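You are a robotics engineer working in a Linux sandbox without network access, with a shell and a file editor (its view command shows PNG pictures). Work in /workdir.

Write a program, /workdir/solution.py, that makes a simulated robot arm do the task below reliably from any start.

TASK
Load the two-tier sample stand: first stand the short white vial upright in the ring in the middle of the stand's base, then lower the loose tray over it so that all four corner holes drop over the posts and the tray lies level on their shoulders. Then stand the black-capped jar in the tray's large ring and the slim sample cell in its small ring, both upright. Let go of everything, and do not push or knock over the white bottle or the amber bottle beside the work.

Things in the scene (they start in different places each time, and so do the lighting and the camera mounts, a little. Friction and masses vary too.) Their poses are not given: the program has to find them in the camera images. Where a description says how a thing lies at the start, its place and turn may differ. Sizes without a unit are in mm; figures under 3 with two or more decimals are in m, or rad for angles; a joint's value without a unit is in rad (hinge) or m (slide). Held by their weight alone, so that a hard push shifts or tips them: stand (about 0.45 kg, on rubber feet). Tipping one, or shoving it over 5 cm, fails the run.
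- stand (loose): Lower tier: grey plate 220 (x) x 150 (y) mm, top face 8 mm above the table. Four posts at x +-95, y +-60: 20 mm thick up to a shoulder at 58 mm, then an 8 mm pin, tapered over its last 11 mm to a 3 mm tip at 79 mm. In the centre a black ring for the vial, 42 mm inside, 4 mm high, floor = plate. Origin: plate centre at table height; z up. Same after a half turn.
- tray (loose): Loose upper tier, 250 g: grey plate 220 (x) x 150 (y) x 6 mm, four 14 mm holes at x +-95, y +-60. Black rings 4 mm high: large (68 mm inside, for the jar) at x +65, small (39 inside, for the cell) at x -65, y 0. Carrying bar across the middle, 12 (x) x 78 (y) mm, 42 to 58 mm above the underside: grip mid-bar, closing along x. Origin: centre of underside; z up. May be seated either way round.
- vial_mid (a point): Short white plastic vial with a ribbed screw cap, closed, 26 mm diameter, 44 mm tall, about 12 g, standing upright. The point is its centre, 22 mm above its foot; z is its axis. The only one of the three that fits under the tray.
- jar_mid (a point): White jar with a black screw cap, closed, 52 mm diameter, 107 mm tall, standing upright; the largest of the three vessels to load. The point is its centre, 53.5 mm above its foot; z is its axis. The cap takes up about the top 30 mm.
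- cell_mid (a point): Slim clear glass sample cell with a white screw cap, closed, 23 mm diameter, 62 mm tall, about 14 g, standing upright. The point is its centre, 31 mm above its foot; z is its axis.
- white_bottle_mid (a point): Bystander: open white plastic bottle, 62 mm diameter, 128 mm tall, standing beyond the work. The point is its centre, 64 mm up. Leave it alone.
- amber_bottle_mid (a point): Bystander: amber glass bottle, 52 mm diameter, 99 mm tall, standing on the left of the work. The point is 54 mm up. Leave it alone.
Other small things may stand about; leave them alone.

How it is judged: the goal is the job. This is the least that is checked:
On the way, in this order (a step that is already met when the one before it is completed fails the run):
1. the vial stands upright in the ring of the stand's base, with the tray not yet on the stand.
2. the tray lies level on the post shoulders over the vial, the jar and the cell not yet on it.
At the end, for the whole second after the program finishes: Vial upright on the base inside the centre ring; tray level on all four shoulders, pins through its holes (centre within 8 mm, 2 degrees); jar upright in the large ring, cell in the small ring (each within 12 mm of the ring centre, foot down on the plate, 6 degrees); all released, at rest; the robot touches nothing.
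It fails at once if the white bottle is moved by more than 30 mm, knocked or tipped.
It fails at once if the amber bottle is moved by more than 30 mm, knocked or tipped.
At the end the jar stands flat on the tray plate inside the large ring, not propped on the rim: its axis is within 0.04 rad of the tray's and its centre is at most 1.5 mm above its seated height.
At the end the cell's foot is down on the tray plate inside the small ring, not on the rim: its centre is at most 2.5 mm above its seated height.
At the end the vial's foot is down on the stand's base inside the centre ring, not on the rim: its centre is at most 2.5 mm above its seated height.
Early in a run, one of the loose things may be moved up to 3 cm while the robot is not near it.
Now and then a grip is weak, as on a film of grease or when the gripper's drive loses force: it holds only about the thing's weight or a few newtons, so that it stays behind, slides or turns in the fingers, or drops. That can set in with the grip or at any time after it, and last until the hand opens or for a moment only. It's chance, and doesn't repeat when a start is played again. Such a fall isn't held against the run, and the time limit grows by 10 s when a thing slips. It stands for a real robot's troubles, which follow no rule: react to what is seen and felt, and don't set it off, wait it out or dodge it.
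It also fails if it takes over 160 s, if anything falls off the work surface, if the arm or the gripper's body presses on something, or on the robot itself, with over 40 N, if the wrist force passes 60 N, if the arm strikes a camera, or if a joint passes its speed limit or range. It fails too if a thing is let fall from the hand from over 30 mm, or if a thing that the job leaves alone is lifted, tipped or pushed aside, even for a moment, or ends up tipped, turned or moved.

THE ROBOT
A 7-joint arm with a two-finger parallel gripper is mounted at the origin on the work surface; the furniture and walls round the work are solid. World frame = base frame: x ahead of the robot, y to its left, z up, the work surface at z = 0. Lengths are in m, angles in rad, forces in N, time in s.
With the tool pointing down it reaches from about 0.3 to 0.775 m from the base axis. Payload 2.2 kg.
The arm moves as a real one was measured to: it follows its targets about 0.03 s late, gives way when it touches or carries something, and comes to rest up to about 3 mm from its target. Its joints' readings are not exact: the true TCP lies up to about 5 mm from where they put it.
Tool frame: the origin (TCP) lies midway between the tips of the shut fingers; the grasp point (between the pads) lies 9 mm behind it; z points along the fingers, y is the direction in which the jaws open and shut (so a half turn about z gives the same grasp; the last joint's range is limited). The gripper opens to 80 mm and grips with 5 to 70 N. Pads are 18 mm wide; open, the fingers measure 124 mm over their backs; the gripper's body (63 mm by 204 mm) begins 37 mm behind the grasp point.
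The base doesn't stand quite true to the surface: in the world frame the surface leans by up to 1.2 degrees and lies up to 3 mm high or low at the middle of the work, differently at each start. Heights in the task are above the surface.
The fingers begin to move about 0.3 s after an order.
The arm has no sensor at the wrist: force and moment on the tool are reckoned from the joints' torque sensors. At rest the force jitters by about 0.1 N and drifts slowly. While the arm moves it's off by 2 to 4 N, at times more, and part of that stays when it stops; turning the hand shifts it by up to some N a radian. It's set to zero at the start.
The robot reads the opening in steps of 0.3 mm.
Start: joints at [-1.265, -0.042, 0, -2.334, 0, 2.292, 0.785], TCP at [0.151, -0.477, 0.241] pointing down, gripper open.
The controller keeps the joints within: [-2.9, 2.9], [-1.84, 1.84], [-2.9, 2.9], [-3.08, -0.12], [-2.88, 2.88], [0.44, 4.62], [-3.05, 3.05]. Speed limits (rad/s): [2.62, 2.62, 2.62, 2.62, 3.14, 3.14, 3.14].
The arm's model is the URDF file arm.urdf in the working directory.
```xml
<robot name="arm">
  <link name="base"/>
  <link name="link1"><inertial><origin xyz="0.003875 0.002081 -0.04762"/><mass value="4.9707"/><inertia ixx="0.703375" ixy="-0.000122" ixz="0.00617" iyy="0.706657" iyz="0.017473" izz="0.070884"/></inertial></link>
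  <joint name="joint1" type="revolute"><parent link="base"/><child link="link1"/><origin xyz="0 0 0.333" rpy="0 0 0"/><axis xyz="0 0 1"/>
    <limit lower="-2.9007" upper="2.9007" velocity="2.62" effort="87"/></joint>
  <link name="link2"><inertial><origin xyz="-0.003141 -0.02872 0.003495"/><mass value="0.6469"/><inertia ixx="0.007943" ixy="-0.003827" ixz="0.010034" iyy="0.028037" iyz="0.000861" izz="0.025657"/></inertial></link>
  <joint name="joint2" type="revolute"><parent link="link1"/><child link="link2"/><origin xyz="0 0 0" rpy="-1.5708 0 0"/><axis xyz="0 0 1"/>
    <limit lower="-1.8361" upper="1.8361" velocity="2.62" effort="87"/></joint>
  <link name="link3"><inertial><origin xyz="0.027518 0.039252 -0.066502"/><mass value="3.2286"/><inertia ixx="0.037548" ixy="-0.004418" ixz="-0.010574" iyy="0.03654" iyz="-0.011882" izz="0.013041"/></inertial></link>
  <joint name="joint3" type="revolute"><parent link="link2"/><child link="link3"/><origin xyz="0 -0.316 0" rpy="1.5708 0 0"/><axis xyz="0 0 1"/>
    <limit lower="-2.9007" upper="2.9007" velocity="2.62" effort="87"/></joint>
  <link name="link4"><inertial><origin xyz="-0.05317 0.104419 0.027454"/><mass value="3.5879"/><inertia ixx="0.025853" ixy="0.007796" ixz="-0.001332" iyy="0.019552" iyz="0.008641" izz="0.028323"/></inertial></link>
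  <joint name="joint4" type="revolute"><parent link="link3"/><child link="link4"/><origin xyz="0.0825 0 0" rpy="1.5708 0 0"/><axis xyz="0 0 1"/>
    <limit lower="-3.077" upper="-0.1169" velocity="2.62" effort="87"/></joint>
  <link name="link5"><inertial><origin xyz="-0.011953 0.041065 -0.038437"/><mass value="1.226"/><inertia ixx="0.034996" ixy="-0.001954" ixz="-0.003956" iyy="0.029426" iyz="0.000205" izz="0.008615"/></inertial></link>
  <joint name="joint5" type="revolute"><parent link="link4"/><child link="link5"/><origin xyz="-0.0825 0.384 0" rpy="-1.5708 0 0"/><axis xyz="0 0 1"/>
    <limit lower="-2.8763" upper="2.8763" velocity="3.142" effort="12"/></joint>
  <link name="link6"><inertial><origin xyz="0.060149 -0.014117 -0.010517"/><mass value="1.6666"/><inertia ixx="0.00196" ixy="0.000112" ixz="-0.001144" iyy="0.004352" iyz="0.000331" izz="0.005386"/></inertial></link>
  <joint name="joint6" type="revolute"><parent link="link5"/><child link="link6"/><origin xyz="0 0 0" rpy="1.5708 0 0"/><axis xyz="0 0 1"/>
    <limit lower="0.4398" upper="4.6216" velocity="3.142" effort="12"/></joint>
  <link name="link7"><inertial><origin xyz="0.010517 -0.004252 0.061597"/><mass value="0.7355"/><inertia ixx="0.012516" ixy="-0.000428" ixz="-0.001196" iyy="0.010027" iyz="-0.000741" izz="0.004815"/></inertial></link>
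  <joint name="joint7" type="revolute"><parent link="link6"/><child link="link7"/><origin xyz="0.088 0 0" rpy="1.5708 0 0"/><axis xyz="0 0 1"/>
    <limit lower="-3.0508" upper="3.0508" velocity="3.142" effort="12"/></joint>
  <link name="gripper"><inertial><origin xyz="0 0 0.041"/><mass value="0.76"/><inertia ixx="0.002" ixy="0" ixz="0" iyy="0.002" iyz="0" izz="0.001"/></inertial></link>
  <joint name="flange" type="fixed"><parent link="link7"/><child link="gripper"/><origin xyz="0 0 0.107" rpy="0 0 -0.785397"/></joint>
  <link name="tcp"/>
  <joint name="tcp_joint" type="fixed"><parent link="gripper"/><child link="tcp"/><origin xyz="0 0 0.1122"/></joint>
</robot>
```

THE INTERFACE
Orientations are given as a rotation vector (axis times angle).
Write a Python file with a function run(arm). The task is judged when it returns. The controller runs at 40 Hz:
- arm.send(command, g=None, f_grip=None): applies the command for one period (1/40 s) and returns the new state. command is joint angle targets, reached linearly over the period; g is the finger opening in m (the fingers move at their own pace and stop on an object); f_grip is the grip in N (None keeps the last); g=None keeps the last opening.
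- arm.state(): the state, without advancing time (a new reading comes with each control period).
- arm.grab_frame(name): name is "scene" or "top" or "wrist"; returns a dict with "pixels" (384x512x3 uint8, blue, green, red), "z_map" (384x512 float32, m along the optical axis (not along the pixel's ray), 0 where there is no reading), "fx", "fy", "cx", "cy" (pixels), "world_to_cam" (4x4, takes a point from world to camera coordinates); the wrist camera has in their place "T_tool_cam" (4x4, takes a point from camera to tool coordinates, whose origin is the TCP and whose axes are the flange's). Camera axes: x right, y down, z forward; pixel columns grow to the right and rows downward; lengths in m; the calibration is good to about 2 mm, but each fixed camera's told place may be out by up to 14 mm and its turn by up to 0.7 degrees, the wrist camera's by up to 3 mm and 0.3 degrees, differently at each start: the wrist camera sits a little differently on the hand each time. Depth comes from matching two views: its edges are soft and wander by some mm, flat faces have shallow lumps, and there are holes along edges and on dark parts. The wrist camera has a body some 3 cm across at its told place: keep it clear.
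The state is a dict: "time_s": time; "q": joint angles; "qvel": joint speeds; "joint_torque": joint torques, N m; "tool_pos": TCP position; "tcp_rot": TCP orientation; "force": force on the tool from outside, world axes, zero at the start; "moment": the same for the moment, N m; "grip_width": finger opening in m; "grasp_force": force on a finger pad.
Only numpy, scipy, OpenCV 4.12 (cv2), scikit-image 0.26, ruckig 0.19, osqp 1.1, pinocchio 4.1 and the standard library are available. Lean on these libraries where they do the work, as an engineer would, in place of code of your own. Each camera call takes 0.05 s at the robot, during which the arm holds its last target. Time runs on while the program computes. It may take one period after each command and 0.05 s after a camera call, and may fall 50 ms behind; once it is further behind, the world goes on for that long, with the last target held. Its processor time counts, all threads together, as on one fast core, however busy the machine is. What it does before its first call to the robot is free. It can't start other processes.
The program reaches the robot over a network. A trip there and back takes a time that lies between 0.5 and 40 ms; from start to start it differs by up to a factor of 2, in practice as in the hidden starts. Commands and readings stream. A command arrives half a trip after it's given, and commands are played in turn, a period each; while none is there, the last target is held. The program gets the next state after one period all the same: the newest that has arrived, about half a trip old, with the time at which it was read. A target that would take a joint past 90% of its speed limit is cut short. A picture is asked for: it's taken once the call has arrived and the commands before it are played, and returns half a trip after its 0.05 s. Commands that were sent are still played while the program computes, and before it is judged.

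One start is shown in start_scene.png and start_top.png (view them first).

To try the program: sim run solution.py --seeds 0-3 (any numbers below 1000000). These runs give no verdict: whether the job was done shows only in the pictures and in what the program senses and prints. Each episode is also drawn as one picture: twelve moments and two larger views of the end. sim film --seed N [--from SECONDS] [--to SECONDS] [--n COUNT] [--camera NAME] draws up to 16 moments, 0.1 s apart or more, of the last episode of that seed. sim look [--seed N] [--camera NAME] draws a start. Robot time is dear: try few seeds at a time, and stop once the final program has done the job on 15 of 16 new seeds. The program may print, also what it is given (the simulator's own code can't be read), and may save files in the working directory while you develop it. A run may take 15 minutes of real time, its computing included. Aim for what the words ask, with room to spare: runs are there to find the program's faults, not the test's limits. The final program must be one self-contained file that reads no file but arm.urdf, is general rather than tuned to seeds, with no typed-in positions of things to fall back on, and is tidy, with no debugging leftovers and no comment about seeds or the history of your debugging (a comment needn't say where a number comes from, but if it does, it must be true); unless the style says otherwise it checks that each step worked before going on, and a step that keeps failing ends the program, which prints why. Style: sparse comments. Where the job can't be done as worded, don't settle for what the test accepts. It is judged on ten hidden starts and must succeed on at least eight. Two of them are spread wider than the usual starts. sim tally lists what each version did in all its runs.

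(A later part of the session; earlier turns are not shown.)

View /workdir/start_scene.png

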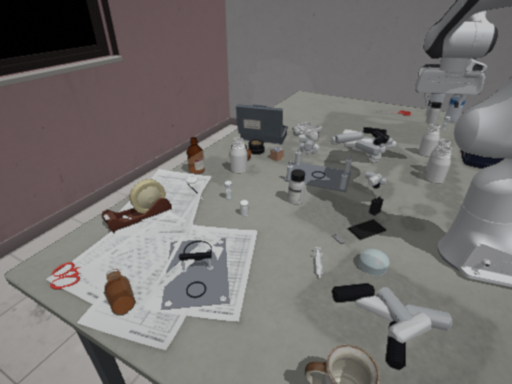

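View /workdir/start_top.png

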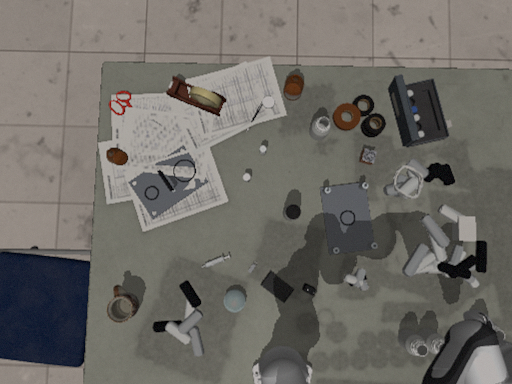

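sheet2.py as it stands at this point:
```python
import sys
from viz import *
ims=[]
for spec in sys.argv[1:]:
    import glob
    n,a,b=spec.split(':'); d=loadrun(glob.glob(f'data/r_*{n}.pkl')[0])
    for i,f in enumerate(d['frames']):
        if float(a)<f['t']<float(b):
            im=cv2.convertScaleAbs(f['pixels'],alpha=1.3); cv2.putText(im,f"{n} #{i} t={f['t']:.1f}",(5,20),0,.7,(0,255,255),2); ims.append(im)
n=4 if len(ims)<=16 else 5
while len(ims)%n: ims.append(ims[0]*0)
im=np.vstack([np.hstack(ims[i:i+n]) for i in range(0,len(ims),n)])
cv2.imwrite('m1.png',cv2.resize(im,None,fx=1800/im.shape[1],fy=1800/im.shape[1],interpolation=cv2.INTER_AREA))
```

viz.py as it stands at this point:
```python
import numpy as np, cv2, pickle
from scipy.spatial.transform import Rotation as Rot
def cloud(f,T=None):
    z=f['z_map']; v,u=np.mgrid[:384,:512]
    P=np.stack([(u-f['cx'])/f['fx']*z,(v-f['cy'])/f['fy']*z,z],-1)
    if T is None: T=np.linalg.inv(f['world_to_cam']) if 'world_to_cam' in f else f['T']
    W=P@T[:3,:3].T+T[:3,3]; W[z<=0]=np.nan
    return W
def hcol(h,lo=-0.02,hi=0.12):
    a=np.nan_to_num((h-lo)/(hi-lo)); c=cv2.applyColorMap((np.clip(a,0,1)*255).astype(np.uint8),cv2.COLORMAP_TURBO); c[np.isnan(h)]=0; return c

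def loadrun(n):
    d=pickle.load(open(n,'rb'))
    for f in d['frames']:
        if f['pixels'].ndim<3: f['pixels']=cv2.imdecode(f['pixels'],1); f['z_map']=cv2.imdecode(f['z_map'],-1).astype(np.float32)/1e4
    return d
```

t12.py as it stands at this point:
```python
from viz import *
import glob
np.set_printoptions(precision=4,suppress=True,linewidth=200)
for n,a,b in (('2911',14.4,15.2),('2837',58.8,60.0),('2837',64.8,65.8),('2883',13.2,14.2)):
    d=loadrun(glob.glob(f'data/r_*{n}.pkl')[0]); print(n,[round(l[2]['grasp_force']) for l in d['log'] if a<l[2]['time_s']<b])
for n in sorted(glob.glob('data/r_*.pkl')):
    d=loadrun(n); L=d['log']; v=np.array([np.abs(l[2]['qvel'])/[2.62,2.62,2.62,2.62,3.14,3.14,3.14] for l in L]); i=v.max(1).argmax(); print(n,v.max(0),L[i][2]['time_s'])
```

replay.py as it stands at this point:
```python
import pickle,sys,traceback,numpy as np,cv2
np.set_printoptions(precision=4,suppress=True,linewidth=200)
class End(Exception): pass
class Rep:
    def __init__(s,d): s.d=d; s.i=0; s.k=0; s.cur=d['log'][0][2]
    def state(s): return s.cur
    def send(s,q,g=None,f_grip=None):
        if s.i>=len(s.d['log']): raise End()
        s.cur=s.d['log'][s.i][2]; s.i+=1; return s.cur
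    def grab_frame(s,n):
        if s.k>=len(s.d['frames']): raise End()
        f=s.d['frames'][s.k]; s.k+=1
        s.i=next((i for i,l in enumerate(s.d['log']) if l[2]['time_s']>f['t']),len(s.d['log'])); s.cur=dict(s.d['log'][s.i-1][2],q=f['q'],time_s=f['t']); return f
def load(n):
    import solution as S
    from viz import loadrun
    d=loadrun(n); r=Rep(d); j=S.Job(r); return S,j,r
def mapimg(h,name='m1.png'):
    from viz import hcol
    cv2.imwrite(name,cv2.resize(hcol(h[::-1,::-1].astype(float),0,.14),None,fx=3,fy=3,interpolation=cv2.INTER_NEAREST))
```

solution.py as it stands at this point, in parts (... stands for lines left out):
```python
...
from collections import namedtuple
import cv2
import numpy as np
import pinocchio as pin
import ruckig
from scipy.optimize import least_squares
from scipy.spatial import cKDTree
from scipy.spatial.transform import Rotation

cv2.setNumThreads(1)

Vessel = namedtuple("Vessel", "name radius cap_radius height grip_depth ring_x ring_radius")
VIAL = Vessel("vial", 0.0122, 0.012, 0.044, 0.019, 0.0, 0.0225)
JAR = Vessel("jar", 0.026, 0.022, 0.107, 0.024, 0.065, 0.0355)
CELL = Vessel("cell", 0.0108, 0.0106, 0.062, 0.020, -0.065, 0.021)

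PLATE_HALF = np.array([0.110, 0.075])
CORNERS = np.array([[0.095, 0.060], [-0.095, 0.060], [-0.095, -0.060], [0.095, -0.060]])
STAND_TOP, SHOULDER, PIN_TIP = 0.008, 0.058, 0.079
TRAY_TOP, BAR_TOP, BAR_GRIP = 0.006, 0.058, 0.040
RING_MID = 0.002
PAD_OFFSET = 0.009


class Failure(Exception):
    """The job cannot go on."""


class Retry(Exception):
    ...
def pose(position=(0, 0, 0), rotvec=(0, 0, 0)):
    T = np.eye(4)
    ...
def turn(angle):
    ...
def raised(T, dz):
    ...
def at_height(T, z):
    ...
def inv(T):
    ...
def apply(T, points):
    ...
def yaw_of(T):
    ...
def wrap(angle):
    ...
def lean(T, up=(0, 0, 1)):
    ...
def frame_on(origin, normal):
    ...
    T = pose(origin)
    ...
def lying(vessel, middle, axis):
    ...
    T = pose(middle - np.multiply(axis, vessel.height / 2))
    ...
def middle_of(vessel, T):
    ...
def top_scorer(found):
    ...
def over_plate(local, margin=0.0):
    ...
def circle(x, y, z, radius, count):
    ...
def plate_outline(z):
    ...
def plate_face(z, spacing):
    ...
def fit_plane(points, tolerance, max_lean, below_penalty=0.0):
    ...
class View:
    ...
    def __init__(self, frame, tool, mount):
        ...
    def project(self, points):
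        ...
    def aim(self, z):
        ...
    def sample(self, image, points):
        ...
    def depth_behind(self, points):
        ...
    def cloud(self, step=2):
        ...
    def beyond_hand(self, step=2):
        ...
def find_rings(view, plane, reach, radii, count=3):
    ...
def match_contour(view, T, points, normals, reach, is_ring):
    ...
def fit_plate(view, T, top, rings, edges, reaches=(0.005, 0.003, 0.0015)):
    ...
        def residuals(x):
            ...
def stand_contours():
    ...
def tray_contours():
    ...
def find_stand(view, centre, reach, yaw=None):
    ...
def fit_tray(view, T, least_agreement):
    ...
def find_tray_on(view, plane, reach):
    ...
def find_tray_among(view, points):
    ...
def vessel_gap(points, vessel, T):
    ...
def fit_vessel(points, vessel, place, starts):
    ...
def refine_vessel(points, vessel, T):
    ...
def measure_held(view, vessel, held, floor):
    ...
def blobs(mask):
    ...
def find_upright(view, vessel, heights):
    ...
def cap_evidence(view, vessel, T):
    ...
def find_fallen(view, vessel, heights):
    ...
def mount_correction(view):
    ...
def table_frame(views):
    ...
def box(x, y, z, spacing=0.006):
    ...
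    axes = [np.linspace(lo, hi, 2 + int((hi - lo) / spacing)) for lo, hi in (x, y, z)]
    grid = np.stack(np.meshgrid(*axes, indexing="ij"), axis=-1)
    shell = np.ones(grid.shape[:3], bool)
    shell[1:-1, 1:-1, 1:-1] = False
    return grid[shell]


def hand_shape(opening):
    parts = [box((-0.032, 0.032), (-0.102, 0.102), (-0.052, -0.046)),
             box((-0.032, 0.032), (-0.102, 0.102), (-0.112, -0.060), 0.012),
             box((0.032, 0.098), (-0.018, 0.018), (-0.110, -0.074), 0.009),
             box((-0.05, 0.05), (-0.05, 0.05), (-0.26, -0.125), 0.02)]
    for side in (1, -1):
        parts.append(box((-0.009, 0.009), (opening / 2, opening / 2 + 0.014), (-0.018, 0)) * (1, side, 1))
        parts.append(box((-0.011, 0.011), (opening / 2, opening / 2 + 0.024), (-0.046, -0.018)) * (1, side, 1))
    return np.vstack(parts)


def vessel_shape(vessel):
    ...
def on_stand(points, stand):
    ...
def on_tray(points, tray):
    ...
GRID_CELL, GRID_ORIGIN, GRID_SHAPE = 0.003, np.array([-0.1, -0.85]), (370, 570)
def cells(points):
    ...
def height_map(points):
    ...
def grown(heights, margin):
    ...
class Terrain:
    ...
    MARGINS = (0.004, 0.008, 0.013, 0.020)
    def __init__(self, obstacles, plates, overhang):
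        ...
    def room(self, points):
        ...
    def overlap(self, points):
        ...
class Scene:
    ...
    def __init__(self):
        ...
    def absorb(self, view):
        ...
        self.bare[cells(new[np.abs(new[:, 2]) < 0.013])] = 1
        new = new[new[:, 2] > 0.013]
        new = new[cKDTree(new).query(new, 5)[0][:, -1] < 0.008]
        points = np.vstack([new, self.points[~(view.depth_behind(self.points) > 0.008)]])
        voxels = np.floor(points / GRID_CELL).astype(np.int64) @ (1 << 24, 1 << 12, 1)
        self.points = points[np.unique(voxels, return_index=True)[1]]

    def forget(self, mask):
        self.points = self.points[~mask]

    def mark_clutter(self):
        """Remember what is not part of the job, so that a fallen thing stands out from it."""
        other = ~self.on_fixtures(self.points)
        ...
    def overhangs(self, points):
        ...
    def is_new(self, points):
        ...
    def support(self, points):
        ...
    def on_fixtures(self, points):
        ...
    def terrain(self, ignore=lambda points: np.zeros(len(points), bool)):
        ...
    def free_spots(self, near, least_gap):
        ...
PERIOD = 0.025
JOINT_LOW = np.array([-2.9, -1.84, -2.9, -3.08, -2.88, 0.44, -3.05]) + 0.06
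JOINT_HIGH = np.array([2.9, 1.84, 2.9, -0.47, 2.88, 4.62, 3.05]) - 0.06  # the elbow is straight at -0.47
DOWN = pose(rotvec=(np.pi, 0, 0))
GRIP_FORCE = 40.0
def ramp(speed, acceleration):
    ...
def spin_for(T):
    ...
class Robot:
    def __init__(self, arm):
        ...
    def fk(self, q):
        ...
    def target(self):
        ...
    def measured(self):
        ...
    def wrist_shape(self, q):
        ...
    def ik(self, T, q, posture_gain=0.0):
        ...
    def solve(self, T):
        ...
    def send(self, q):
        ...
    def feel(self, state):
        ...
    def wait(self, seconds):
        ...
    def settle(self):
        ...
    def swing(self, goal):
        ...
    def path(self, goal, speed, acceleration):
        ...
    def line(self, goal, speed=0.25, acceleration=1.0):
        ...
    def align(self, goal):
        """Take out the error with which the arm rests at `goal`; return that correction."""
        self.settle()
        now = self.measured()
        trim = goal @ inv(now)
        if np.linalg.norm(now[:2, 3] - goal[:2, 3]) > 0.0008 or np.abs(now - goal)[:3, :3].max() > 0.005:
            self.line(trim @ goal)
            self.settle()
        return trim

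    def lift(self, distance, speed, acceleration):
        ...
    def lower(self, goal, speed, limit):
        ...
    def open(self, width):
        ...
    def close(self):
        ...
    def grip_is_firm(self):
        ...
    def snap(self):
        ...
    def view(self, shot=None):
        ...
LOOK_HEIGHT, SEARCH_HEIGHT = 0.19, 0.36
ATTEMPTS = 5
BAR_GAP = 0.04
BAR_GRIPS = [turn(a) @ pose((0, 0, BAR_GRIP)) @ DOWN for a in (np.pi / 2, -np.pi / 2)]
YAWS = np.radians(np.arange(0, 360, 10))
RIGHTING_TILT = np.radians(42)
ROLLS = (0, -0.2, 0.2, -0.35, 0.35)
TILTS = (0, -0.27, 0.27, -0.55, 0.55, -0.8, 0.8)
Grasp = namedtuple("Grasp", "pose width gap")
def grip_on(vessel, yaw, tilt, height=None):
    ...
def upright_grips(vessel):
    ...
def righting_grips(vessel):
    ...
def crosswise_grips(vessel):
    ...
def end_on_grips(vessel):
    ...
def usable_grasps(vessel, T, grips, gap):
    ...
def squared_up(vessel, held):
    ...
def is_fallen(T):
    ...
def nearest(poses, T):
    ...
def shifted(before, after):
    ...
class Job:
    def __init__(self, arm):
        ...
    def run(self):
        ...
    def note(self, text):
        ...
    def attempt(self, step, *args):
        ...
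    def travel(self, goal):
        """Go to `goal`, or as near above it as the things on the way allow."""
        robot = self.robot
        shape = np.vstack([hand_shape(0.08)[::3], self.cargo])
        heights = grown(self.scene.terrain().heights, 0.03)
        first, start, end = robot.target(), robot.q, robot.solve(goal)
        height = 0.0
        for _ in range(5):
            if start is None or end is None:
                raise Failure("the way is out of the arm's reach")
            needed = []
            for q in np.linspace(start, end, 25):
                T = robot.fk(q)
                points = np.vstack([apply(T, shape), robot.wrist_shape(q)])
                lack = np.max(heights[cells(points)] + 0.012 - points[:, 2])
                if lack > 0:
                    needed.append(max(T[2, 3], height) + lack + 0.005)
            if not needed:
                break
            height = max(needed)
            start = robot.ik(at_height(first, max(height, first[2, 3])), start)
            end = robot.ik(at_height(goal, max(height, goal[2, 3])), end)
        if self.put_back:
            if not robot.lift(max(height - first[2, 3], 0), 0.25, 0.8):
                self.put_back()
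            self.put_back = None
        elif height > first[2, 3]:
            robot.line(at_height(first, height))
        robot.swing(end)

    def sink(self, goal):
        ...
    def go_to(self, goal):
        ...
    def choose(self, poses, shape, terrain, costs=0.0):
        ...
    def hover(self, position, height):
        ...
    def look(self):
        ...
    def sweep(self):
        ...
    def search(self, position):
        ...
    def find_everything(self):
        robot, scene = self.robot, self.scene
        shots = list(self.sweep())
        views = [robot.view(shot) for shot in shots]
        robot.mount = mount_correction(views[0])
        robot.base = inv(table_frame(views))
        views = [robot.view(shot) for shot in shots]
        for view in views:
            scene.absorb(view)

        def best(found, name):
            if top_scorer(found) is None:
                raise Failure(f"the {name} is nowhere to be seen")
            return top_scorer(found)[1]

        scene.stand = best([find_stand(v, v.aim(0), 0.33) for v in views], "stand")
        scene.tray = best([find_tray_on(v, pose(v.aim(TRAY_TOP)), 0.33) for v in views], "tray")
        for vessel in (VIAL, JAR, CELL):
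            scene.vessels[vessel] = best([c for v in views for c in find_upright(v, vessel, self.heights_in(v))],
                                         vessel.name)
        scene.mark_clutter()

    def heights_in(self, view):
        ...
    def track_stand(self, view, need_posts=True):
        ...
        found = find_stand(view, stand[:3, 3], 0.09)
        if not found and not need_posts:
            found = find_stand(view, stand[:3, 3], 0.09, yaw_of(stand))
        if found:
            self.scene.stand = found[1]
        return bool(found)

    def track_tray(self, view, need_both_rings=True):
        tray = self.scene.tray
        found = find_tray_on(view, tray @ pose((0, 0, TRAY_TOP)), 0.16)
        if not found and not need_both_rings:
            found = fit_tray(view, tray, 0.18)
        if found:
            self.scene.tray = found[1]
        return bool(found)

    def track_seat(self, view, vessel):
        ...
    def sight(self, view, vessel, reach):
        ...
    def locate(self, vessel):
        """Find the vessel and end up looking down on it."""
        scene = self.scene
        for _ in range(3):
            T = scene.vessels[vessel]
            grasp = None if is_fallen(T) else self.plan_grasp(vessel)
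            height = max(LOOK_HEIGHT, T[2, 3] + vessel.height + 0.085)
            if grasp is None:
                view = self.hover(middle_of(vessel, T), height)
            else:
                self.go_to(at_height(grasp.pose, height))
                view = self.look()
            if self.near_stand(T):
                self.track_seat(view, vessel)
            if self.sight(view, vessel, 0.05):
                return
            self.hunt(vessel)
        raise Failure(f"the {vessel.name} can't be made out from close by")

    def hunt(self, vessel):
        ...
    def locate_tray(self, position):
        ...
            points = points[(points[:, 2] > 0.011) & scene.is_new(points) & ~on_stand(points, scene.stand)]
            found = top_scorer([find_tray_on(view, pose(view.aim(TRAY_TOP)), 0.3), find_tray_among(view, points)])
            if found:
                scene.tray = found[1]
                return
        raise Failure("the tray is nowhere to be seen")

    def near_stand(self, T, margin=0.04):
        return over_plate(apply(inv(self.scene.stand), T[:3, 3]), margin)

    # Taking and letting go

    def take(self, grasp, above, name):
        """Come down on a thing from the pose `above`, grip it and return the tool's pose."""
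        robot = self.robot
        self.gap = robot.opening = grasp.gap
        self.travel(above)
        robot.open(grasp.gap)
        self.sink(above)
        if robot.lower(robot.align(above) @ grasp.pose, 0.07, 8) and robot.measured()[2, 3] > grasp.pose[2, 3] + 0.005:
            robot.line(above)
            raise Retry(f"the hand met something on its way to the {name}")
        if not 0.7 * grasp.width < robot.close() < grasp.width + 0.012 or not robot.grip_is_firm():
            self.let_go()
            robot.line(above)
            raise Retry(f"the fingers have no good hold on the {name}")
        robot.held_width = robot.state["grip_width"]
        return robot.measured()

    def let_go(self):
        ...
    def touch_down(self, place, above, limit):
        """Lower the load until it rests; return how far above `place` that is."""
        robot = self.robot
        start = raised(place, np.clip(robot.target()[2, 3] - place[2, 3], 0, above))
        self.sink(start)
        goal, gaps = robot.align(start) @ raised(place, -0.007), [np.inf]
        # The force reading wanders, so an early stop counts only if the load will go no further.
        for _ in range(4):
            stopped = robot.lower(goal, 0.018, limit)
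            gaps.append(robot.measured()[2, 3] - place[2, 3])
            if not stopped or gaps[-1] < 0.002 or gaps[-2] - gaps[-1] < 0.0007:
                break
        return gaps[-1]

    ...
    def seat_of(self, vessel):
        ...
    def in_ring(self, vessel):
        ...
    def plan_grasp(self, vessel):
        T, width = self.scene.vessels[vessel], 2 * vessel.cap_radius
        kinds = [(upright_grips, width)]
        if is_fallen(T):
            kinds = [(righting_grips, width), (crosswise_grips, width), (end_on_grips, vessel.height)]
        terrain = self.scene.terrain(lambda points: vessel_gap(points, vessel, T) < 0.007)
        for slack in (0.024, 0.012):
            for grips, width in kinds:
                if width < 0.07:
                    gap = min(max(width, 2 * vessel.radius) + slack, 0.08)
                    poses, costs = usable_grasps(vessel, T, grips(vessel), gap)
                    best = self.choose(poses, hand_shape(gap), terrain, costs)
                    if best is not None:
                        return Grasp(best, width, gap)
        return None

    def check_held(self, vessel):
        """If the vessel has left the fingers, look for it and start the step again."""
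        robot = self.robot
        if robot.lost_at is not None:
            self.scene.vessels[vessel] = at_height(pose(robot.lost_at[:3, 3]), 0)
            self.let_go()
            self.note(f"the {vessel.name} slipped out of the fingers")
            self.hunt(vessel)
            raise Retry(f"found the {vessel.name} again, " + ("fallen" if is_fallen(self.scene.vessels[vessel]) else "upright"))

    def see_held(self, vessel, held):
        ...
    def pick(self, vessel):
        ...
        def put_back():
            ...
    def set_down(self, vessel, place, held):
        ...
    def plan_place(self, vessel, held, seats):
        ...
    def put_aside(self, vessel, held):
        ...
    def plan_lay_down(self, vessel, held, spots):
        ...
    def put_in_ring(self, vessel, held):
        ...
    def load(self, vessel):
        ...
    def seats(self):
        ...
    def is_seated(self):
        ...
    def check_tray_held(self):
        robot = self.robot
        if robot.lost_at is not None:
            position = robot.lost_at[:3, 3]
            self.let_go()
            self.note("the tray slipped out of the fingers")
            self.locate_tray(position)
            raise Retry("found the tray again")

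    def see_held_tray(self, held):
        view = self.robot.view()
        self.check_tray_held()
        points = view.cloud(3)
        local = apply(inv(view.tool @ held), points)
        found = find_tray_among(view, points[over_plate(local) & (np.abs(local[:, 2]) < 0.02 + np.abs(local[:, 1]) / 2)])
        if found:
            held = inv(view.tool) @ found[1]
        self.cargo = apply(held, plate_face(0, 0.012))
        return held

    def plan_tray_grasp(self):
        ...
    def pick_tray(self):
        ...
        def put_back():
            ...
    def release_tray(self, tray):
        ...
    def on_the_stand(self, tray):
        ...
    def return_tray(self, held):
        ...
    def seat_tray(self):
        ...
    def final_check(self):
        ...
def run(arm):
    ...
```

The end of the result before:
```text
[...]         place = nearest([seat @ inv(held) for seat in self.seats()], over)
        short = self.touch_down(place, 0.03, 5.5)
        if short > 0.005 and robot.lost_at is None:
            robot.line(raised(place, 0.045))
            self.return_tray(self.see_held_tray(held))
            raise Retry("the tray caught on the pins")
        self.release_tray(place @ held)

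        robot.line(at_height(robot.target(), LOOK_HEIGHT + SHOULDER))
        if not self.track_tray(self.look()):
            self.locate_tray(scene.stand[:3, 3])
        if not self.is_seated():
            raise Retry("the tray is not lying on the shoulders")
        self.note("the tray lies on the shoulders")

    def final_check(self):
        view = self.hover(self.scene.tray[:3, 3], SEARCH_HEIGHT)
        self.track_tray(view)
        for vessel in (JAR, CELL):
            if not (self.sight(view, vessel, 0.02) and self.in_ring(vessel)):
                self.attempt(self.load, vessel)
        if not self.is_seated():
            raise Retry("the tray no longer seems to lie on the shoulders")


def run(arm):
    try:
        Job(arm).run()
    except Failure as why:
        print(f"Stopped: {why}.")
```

```bash
cd /workdir; python3 - <<'E'
s=open('solution.py').read()
def rep(a,b,n=1):
    global s
    assert s.count(a)==n,(a,s.count(a)); s=s.replace(a,b)
rep('''        self.sink(start)
        goal, gaps''','''        self.sink(start)
        if robot.lost_at is not None:
            return np.inf
        goal, gaps''')
rep('''        trim = goal @ inv(now)
''','''        if np.linalg.norm(now[:3, 3] - goal[:3, 3]) > 0.012:
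            raise Failure("the arm is held far from its target")
        trim = goal @ inv(now)
''')
rep('''        self.let_go()
        robot.line(raised(robot.target(), 0.05))

    def plan_place''','''        self.let_go()
        robot.line(raised(robot.target(), 0.05))
        self.scene.add(apply(T, vessel_shape(vessel)))

    def plan_place''')
rep('''    def forget(self, mask):''','''    def add(self, points):
        self.points = np.vstack([self.points, points[points[:, 2] > 0.02]])

    def forget(self, mask):''')
rep('''        scene.mark_clutter()
''','''        scene.tray_home = scene.tray
        scene.mark_clutter()
''')
rep("need_both_rings","need_rings",2)
rep('''Vessel = namedtuple(''','''# The vial's and the cell's radii are those of their smooth sides, a little under their overall sizes.
Vessel = namedtuple(''')
rep("RING_MID = 0.002\nPAD_OFFSET = 0.009\n","RING_MID = 0.002  # half a ring's height\nPAD_OFFSET = 0.009  # from the TCP back to the middle of the pads\n")
rep('''        T, width = self.scene.vessels[vessel], 2 * vessel.cap_radius
        kinds = [(upright_grips, width)]
        if is_fallen(T):
            kinds = [(righting_grips, width), (crosswise_grips, width), (end_on_grips, vessel.height)]
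''','''        T, cap = self.scene.vessels[vessel], 2 * vessel.cap_radius
        kinds = [(righting_grips, cap), (crosswise_grips, cap)] if is_fallen(T) else [(upright_grips, cap)]
        if is_fallen(T) and vessel.height < 0.07:
            kinds.append((end_on_grips, vessel.height))
''')
rep('''                if width < 0.07:
                    gap = min(max(width, 2 * vessel.radius) + slack, 0.08)
                    poses, costs = usable_grasps(vessel, T, grips(vessel), gap)
                    best = self.choose(poses, hand_shape(gap), terrain, costs)
                    if best is not None:
                        return Grasp(best, width, gap)
''','''                gap = min(max(width, 2 * vessel.radius) + slack, 0.08)
                poses, costs = usable_grasps(vessel, T, grips(vessel), gap)
                best = self.choose(poses, hand_shape(gap), terrain, costs)
                if best is not None:
                    return Grasp(best, width, gap)
''')
rep('''            raise Retry(f"found the {vessel.name} again, " + ("fallen" if is_fallen(self.scene.vessels[vessel]) else "upright"))''','''            raise Retry(f"the {vessel.name} has to be picked up again")''')
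rep('raise Retry("found the tray again")','raise Retry("the tray has to be picked up again")')
rep('''        found = find_tray_among(view, points[over_plate(local) & (np.abs(local[:, 2]) < 0.02 + np.abs(local[:, 1]) / 2)])
''','''        within_swing = over_plate(local) & (np.abs(local[:, 2]) < 0.02 + np.abs(local[:, 1]) / 2)
        found = find_tray_among(view, points[within_swing])
''')
rep('''        for _ in range(5):
            if start is None or end is None:
                raise Failure("the way is out of the arm's reach")
            needed = []
''','''        for tries in range(9):
            if start is None or end is None or tries == 8:
                raise Failure("there is no way over the things on the table within the arm's reach")
            needed = []
''')
rep('''def hand_shape(opening):
''','''def hand_shape(opening):
    """Points on the gripper's body, the camera, the flange and the fingers, in the tool frame."""
''')
rep("def near_stand(self, T, margin=0.04):\n        return over_plate(apply(inv(self.scene.stand), T[:3, 3]), margin)","def near_stand(self, T, margin):\n        return over_plate(apply(inv(self.scene.stand), T[:3, 3]), margin)")
rep("if self.near_stand(T):","if self.near_stand(T, 0.04):")
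open('solution.py','w').write(s)
E
awk 'length>120{print NR": "length}' solution.py; rm -f queue/* data/r_*.pkl keep/*; sim run dev.py --seeds 141,127,137,111,104,140,147,146 | grep -v "^  printed\|^    {}"
```

```text
seed 141: ran (74.63 s, 3.85 s of it while the program computed)
  peaks (forces smoothed over 0.04 s; joint_speed as a share of its limit): {'wrist_N': 5.1, 'joint_speed': 0.67}
    /workdir/data/r_25120138_3274.pkl
     23.7 s: the vial stands 0.3 mm from its ring's centre
     40.0 s: the tray lies on the shoulders
       WEAK jar t=44.45 since=0.03 gf=22.5 z=0.089
     46.6 s: the grip on the jar was weak, so it was put back
     58.3 s: the jar stands 2.0 mm from its ring's centre
     71.7 s: the cell stands 1.4 mm from its ring's centre
     73.1 s: the stand is loaded
seed 127: ran (82.56 s, 4.08 s of it while the program computed)
  peaks (forces smoothed over 0.04 s; joint_speed as a share of its limit): {'wrist_N': 5.27, 'joint_speed': 0.66}
    /workdir/data/r_25120137_3277.pkl
     25.6 s: the vial stands 1.4 mm from its ring's centre
       WEAK tray t=31.77 since=0.05 gf=22.5 z=0.039
     33.9 s: the grip on the tray was weak, so it was put back
     52.6 s: the tray lies on the shoulders
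     65.4 s: the jar stands 2.3 mm from its ring's centre
     79.6 s: the cell stands 1.2 mm from its ring's centre
     81.0 s: the stand is loaded
seed 137: ran (73.14 s, 3.81 s of it while the program computed)
  peaks (forces smoothed over 0.04 s; joint_speed as a share of its limit): {'wrist_N': 4.69, 'joint_speed': 0.66}
    /workdir/data/r_25120135_3278.pkl
       WEAK vial t=14.88 since=1.68 gf=22.5 z=0.064
     21.3 s: the vial stands 0.9 mm from its ring's centre
     37.7 s: the tray lies on the shoulders
     50.1 s: the jar stands 2.2 mm from its ring's centre
       WEAK cell t=54.60 since=0.02 gf=22.6 z=0.042
     56.7 s: the grip on the cell was weak, so it was put back
     70.2 s: the cell stands 1.7 mm from its ring's centre
     71.6 s: the stand is loaded
seed 111: ran (74.34 s, 4.0 s of it while the program computed)
  peaks (forces smoothed over 0.04 s; joint_speed as a share of its limit): {'wrist_N': 5.32, 'joint_speed': 0.67}
    /workdir/data/r_25120159_3284.pkl
     21.6 s: the vial stands 0.7 mm from its ring's centre
     37.0 s: the tray lies on the shoulders
     49.5 s: the jar stands 2.1 mm from its ring's centre
       WEAK cell t=55.78 since=1.07 gf=16.8 z=0.076
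     58.9 s: the grip on the cell was weak, so it was put back
     71.4 s: the cell stands 1.5 mm from its ring's centre
     72.8 s: the stand is loaded
seed 104: ran (81.68 s, 4.11 s of it while the program computed)
  peaks (forces smoothed over 0.04 s; joint_speed as a share of its limit): {'wrist_N': 4.76, 'joint_speed': 0.66}
    /workdir/data/r_25255341_3335.pkl
     22.2 s: the vial stands 1.1 mm from its ring's centre
       WEAK tray t=28.82 since=0.05 gf=15.3 z=0.044
     31.0 s: the grip on the tray was weak, so it was put back
     47.4 s: the tray lies on the shoulders
     60.0 s: the jar stands 2.3 mm from its ring's centre
       WEAK cell t=64.56 since=0.05 gf=16.7 z=0.043
     66.7 s: the grip on the cell was weak, so it was put back
     78.8 s: the cell stands 1.3 mm from its ring's centre
     80.1 s: the stand is loaded
seed 140: ran (78.2 s, 4.07 s of it while the program computed)
  peaks (forces smoothed over 0.04 s; joint_speed as a share of its limit): {'wrist_N': 4.63, 'joint_speed': 0.68}
    /workdir/data/r_25256266_3338.pkl
     22.9 s: the vial stands 0.2 mm from its ring's centre
       WEAK tray t=29.53 since=0.05 gf=18.2 z=0.040
     31.7 s: the grip on the tray was weak, so it was put back
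     49.4 s: the tray lies on the shoulders
     61.6 s: the jar stands 1.7 mm from its ring's centre
     75.3 s: the cell stands 0.8 mm from its ring's centre
     76.7 s: the stand is loaded
seed 147: ran (54.95 s, 3.77 s of it while the program computed)
  peaks (forces smoothed over 0.04 s; joint_speed as a share of its limit): {'wrist_N': 4.67, 'joint_speed': 0.68}
    /workdir/data/r_25259374_3346.pkl
       WEAK vial t=13.68 since=0.05 gf=22.4 z=0.024
     15.8 s: the grip on the vial was weak, so it was put back
     28.0 s: the vial stands 1.3 mm from its ring's centre
     32.8 s: no clear way to the tray's bar was seen
     38.0 s: no clear way to the tray's bar was seen
     43.2 s: no clear way to the tray's bar was seen
     48.4 s: no clear way to the tray's bar was seen
     53.5 s: no clear way to the tray's bar was seen
    Traceback (most recent call last):
      File "/workdir/dev.py", line 31, in run
        try: r.job.run()
             ~~~~~~~~~^^
      File "solution.py", line 947, in run
        self.attempt(self.seat_tray)
        ~~~~~~~~~~~~^^^^^^^^^^^^^^^^
      File "solution.py", line 963, in attempt
        raise Failure(f"{why}, after {ATTEMPTS} attempts")
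    Failure: no clear way to the tray's bar was seen, after 5 attempts
seed 146: ran (68.18 s, 3.7 s of it while the program computed)
  peaks (forces smoothed over 0.04 s; joint_speed as a share of its limit): {'wrist_N': 4.93, 'joint_speed': 0.67}
    /workdir/data/r_25264087_3359.pkl
     22.7 s: the vial stands 0.3 mm from its ring's centre
     38.5 s: the tray lies on the shoulders
     50.6 s: the jar stands 1.1 mm from its ring's centre
     65.2 s: the cell stands 1.5 mm from its ring's centre
     66.6 s: the stand is loaded
seed 104 drawn, picture: /workdir/pics/film_47_104.png
seed 111 drawn, picture: /workdir/pics/film_47_111.png
seed 127 drawn, picture: /workdir/pics/film_47_127.png
seed 137 drawn, picture: /workdir/pics/film_47_137.png
seed 140 drawn, picture: /workdir/pics/film_47_140.png
seed 141 drawn, picture: /workdir/pics/film_47_141.png
seed 146 drawn, picture: /workdir/pics/film_47_146.png
seed 147 drawn, picture: /workdir/pics/film_47_147.png
8 run
```

```bash
cd /workdir; python3 sheet2.py 3346:0:38; cat > t12.py <<'E'
from viz import *
import glob
for n,a in (('3274',44.45),('3277',31.77),('3278',14.88),('3278',54.6),('3284',55.78),('3335',28.82),('3335',64.56),('3338',29.53),('3346',13.68)):
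    d=loadrun(glob.glob(f'data/r_*{n}.pkl')[0]); print(n,[round(l[2]['grasp_force']) for l in d['log'] if a-.1<l[2]['time_s']<a+1.6][::2])
E
python3 t12.py; cat > t15.py <<'E'
from replay import *
import glob,probe1,solution as S
from viz import loadrun
d=loadrun(glob.glob('data/r_*3346.pkl')[0]); V=lambda i: S.View(d['frames'][i],d['base']@probe1.fk(d['frames'][i]['q']),d['mount'])
for i in (0,1,2,11,12,13,14):
    v=V(i); f=S.find_tray_on(v,S.pose(v.aim(.006)),.3); print(i,d['frames'][i]['t'],f and (f[0],f[1][:3,3],S.yaw_of(f[1])),[[round(p[0],2) for p in r] for r in S.find_rings(v,S.pose(v.aim(.008)),.3,[.0355,.021])])
E
python3 t15.py
```

View /workdir/m1.png

```text
3274 [40, 40, 22, 6, 4, 4, 4, 4, 4, 4, 4, 4, 4, 4, 4, 4, 4, 4, 4, 4, 4, 4, 4, 4, 0, 0, 0, 0, 0, 0, 0, 0, 0, 0]
3277 [40, 40, 40, 14, 12, 11, 11, 11, 11, 11, 11, 11, 11, 11, 11, 11, 11, 11, 11, 11, 11, 11, 11, 11, 11, 0, 0, 0, 0, 0, 0, 0, 0, 0]
3278 [40, 40, 22, 4, 1, 1, 40, 40, 40, 40, 40, 40, 40, 40, 40, 40, 40, 40, 40, 40, 40, 40, 40, 40, 40, 40, 40, 40, 40, 40, 40, 40, 40]
3278 [41, 41, 23, 5, 4, 3, 3, 3, 3, 3, 3, 3, 3, 3, 3, 4, 3, 3, 3, 3, 3, 3, 3, 3, 3, 0, 0, 0, 0, 0, 0, 0, 0, 0]
3284 [17, 3, 1, 40, 40, 40, 40, 40, 40, 40, 40, 40, 40, 40, 40, 40, 40, 40, 40, 40, 40, 40, 40, 40, 40, 40, 40, 40, 40, 40, 40, 40]
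3335 [40, 40, 15, 11, 11, 11, 11, 11, 11, 11, 11, 11, 11, 11, 11, 11, 11, 11, 11, 11, 11, 11, 11, 11, 11, 11, 0, 0, 0, 0, 0, 0, 0, 0]
3335 [40, 40, 17, 9, 8, 8, 8, 8, 8, 8, 8, 8, 8, 8, 8, 8, 8, 8, 8, 8, 8, 8, 8, 8, 8, 0, 0, 0, 0, 0, 0, 0, 0, 0]
3338 [40, 40, 40, 13, 11, 11, 11, 11, 11, 11, 11, 11, 11, 11, 11, 11, 11, 11, 11, 11, 11, 11, 11, 11, 11, 0, 0, 0, 0, 0, 0, 0, 0, 0]
3346 [40, 40, 22, 4, 1, 0, 0, 0, 0, 0, 0, 0, 0, 0, 0, 0, 0, 0, 0, 0, 0, 0, 0, 0, 0, 0, 0, 0, 0, 0, 0, 0, 0, 0]
0 1.5667 (np.float64(2.635775707449232), array([ 0.5605, -0.2486,  0.0001]), np.float64(-0.7192228358064275)) [[0.78, 0.3, 0.28], [0.99, 0.41, 0.39]]
1 2.6583 (np.float64(2.9770854711532593), array([ 0.5604, -0.248 ,  0.0004]), np.float64(-0.7226966457104497)) [[0.99, 0.19, 0.19], [0.98, 0.33, 0.32]]
2 3.8917 (np.float64(2.180928160463061), array([ 0.5618, -0.2482,  0.    ]), np.float64(-0.7234035995641591)) [[0.56, 0.43, 0.37], [0.8, 0.31, 0.3]]
11 29.5167 None [[0.19, 0.17, 0.16], [0.56, 0.23, 0.21]]
12 31.4833 (np.float64(2.9345218811716354), array([ 0.5598, -0.2485,  0.0005]), np.float64(-0.7204762973383264)) [[0.99, 0.23, 0.22], [0.98, 0.25, 0.24]]
13 32.8 (np.float64(2.971523746422359), array([ 0.5593, -0.2482,  0.0005]), np.float64(-0.7221629059671006)) [[0.98, 0.21, 0.2], [0.99, 0.34, 0.32]]
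14 34.7583 None [[0.18, 0.16, 0.16], [0.54, 0.24, 0.23]]
```

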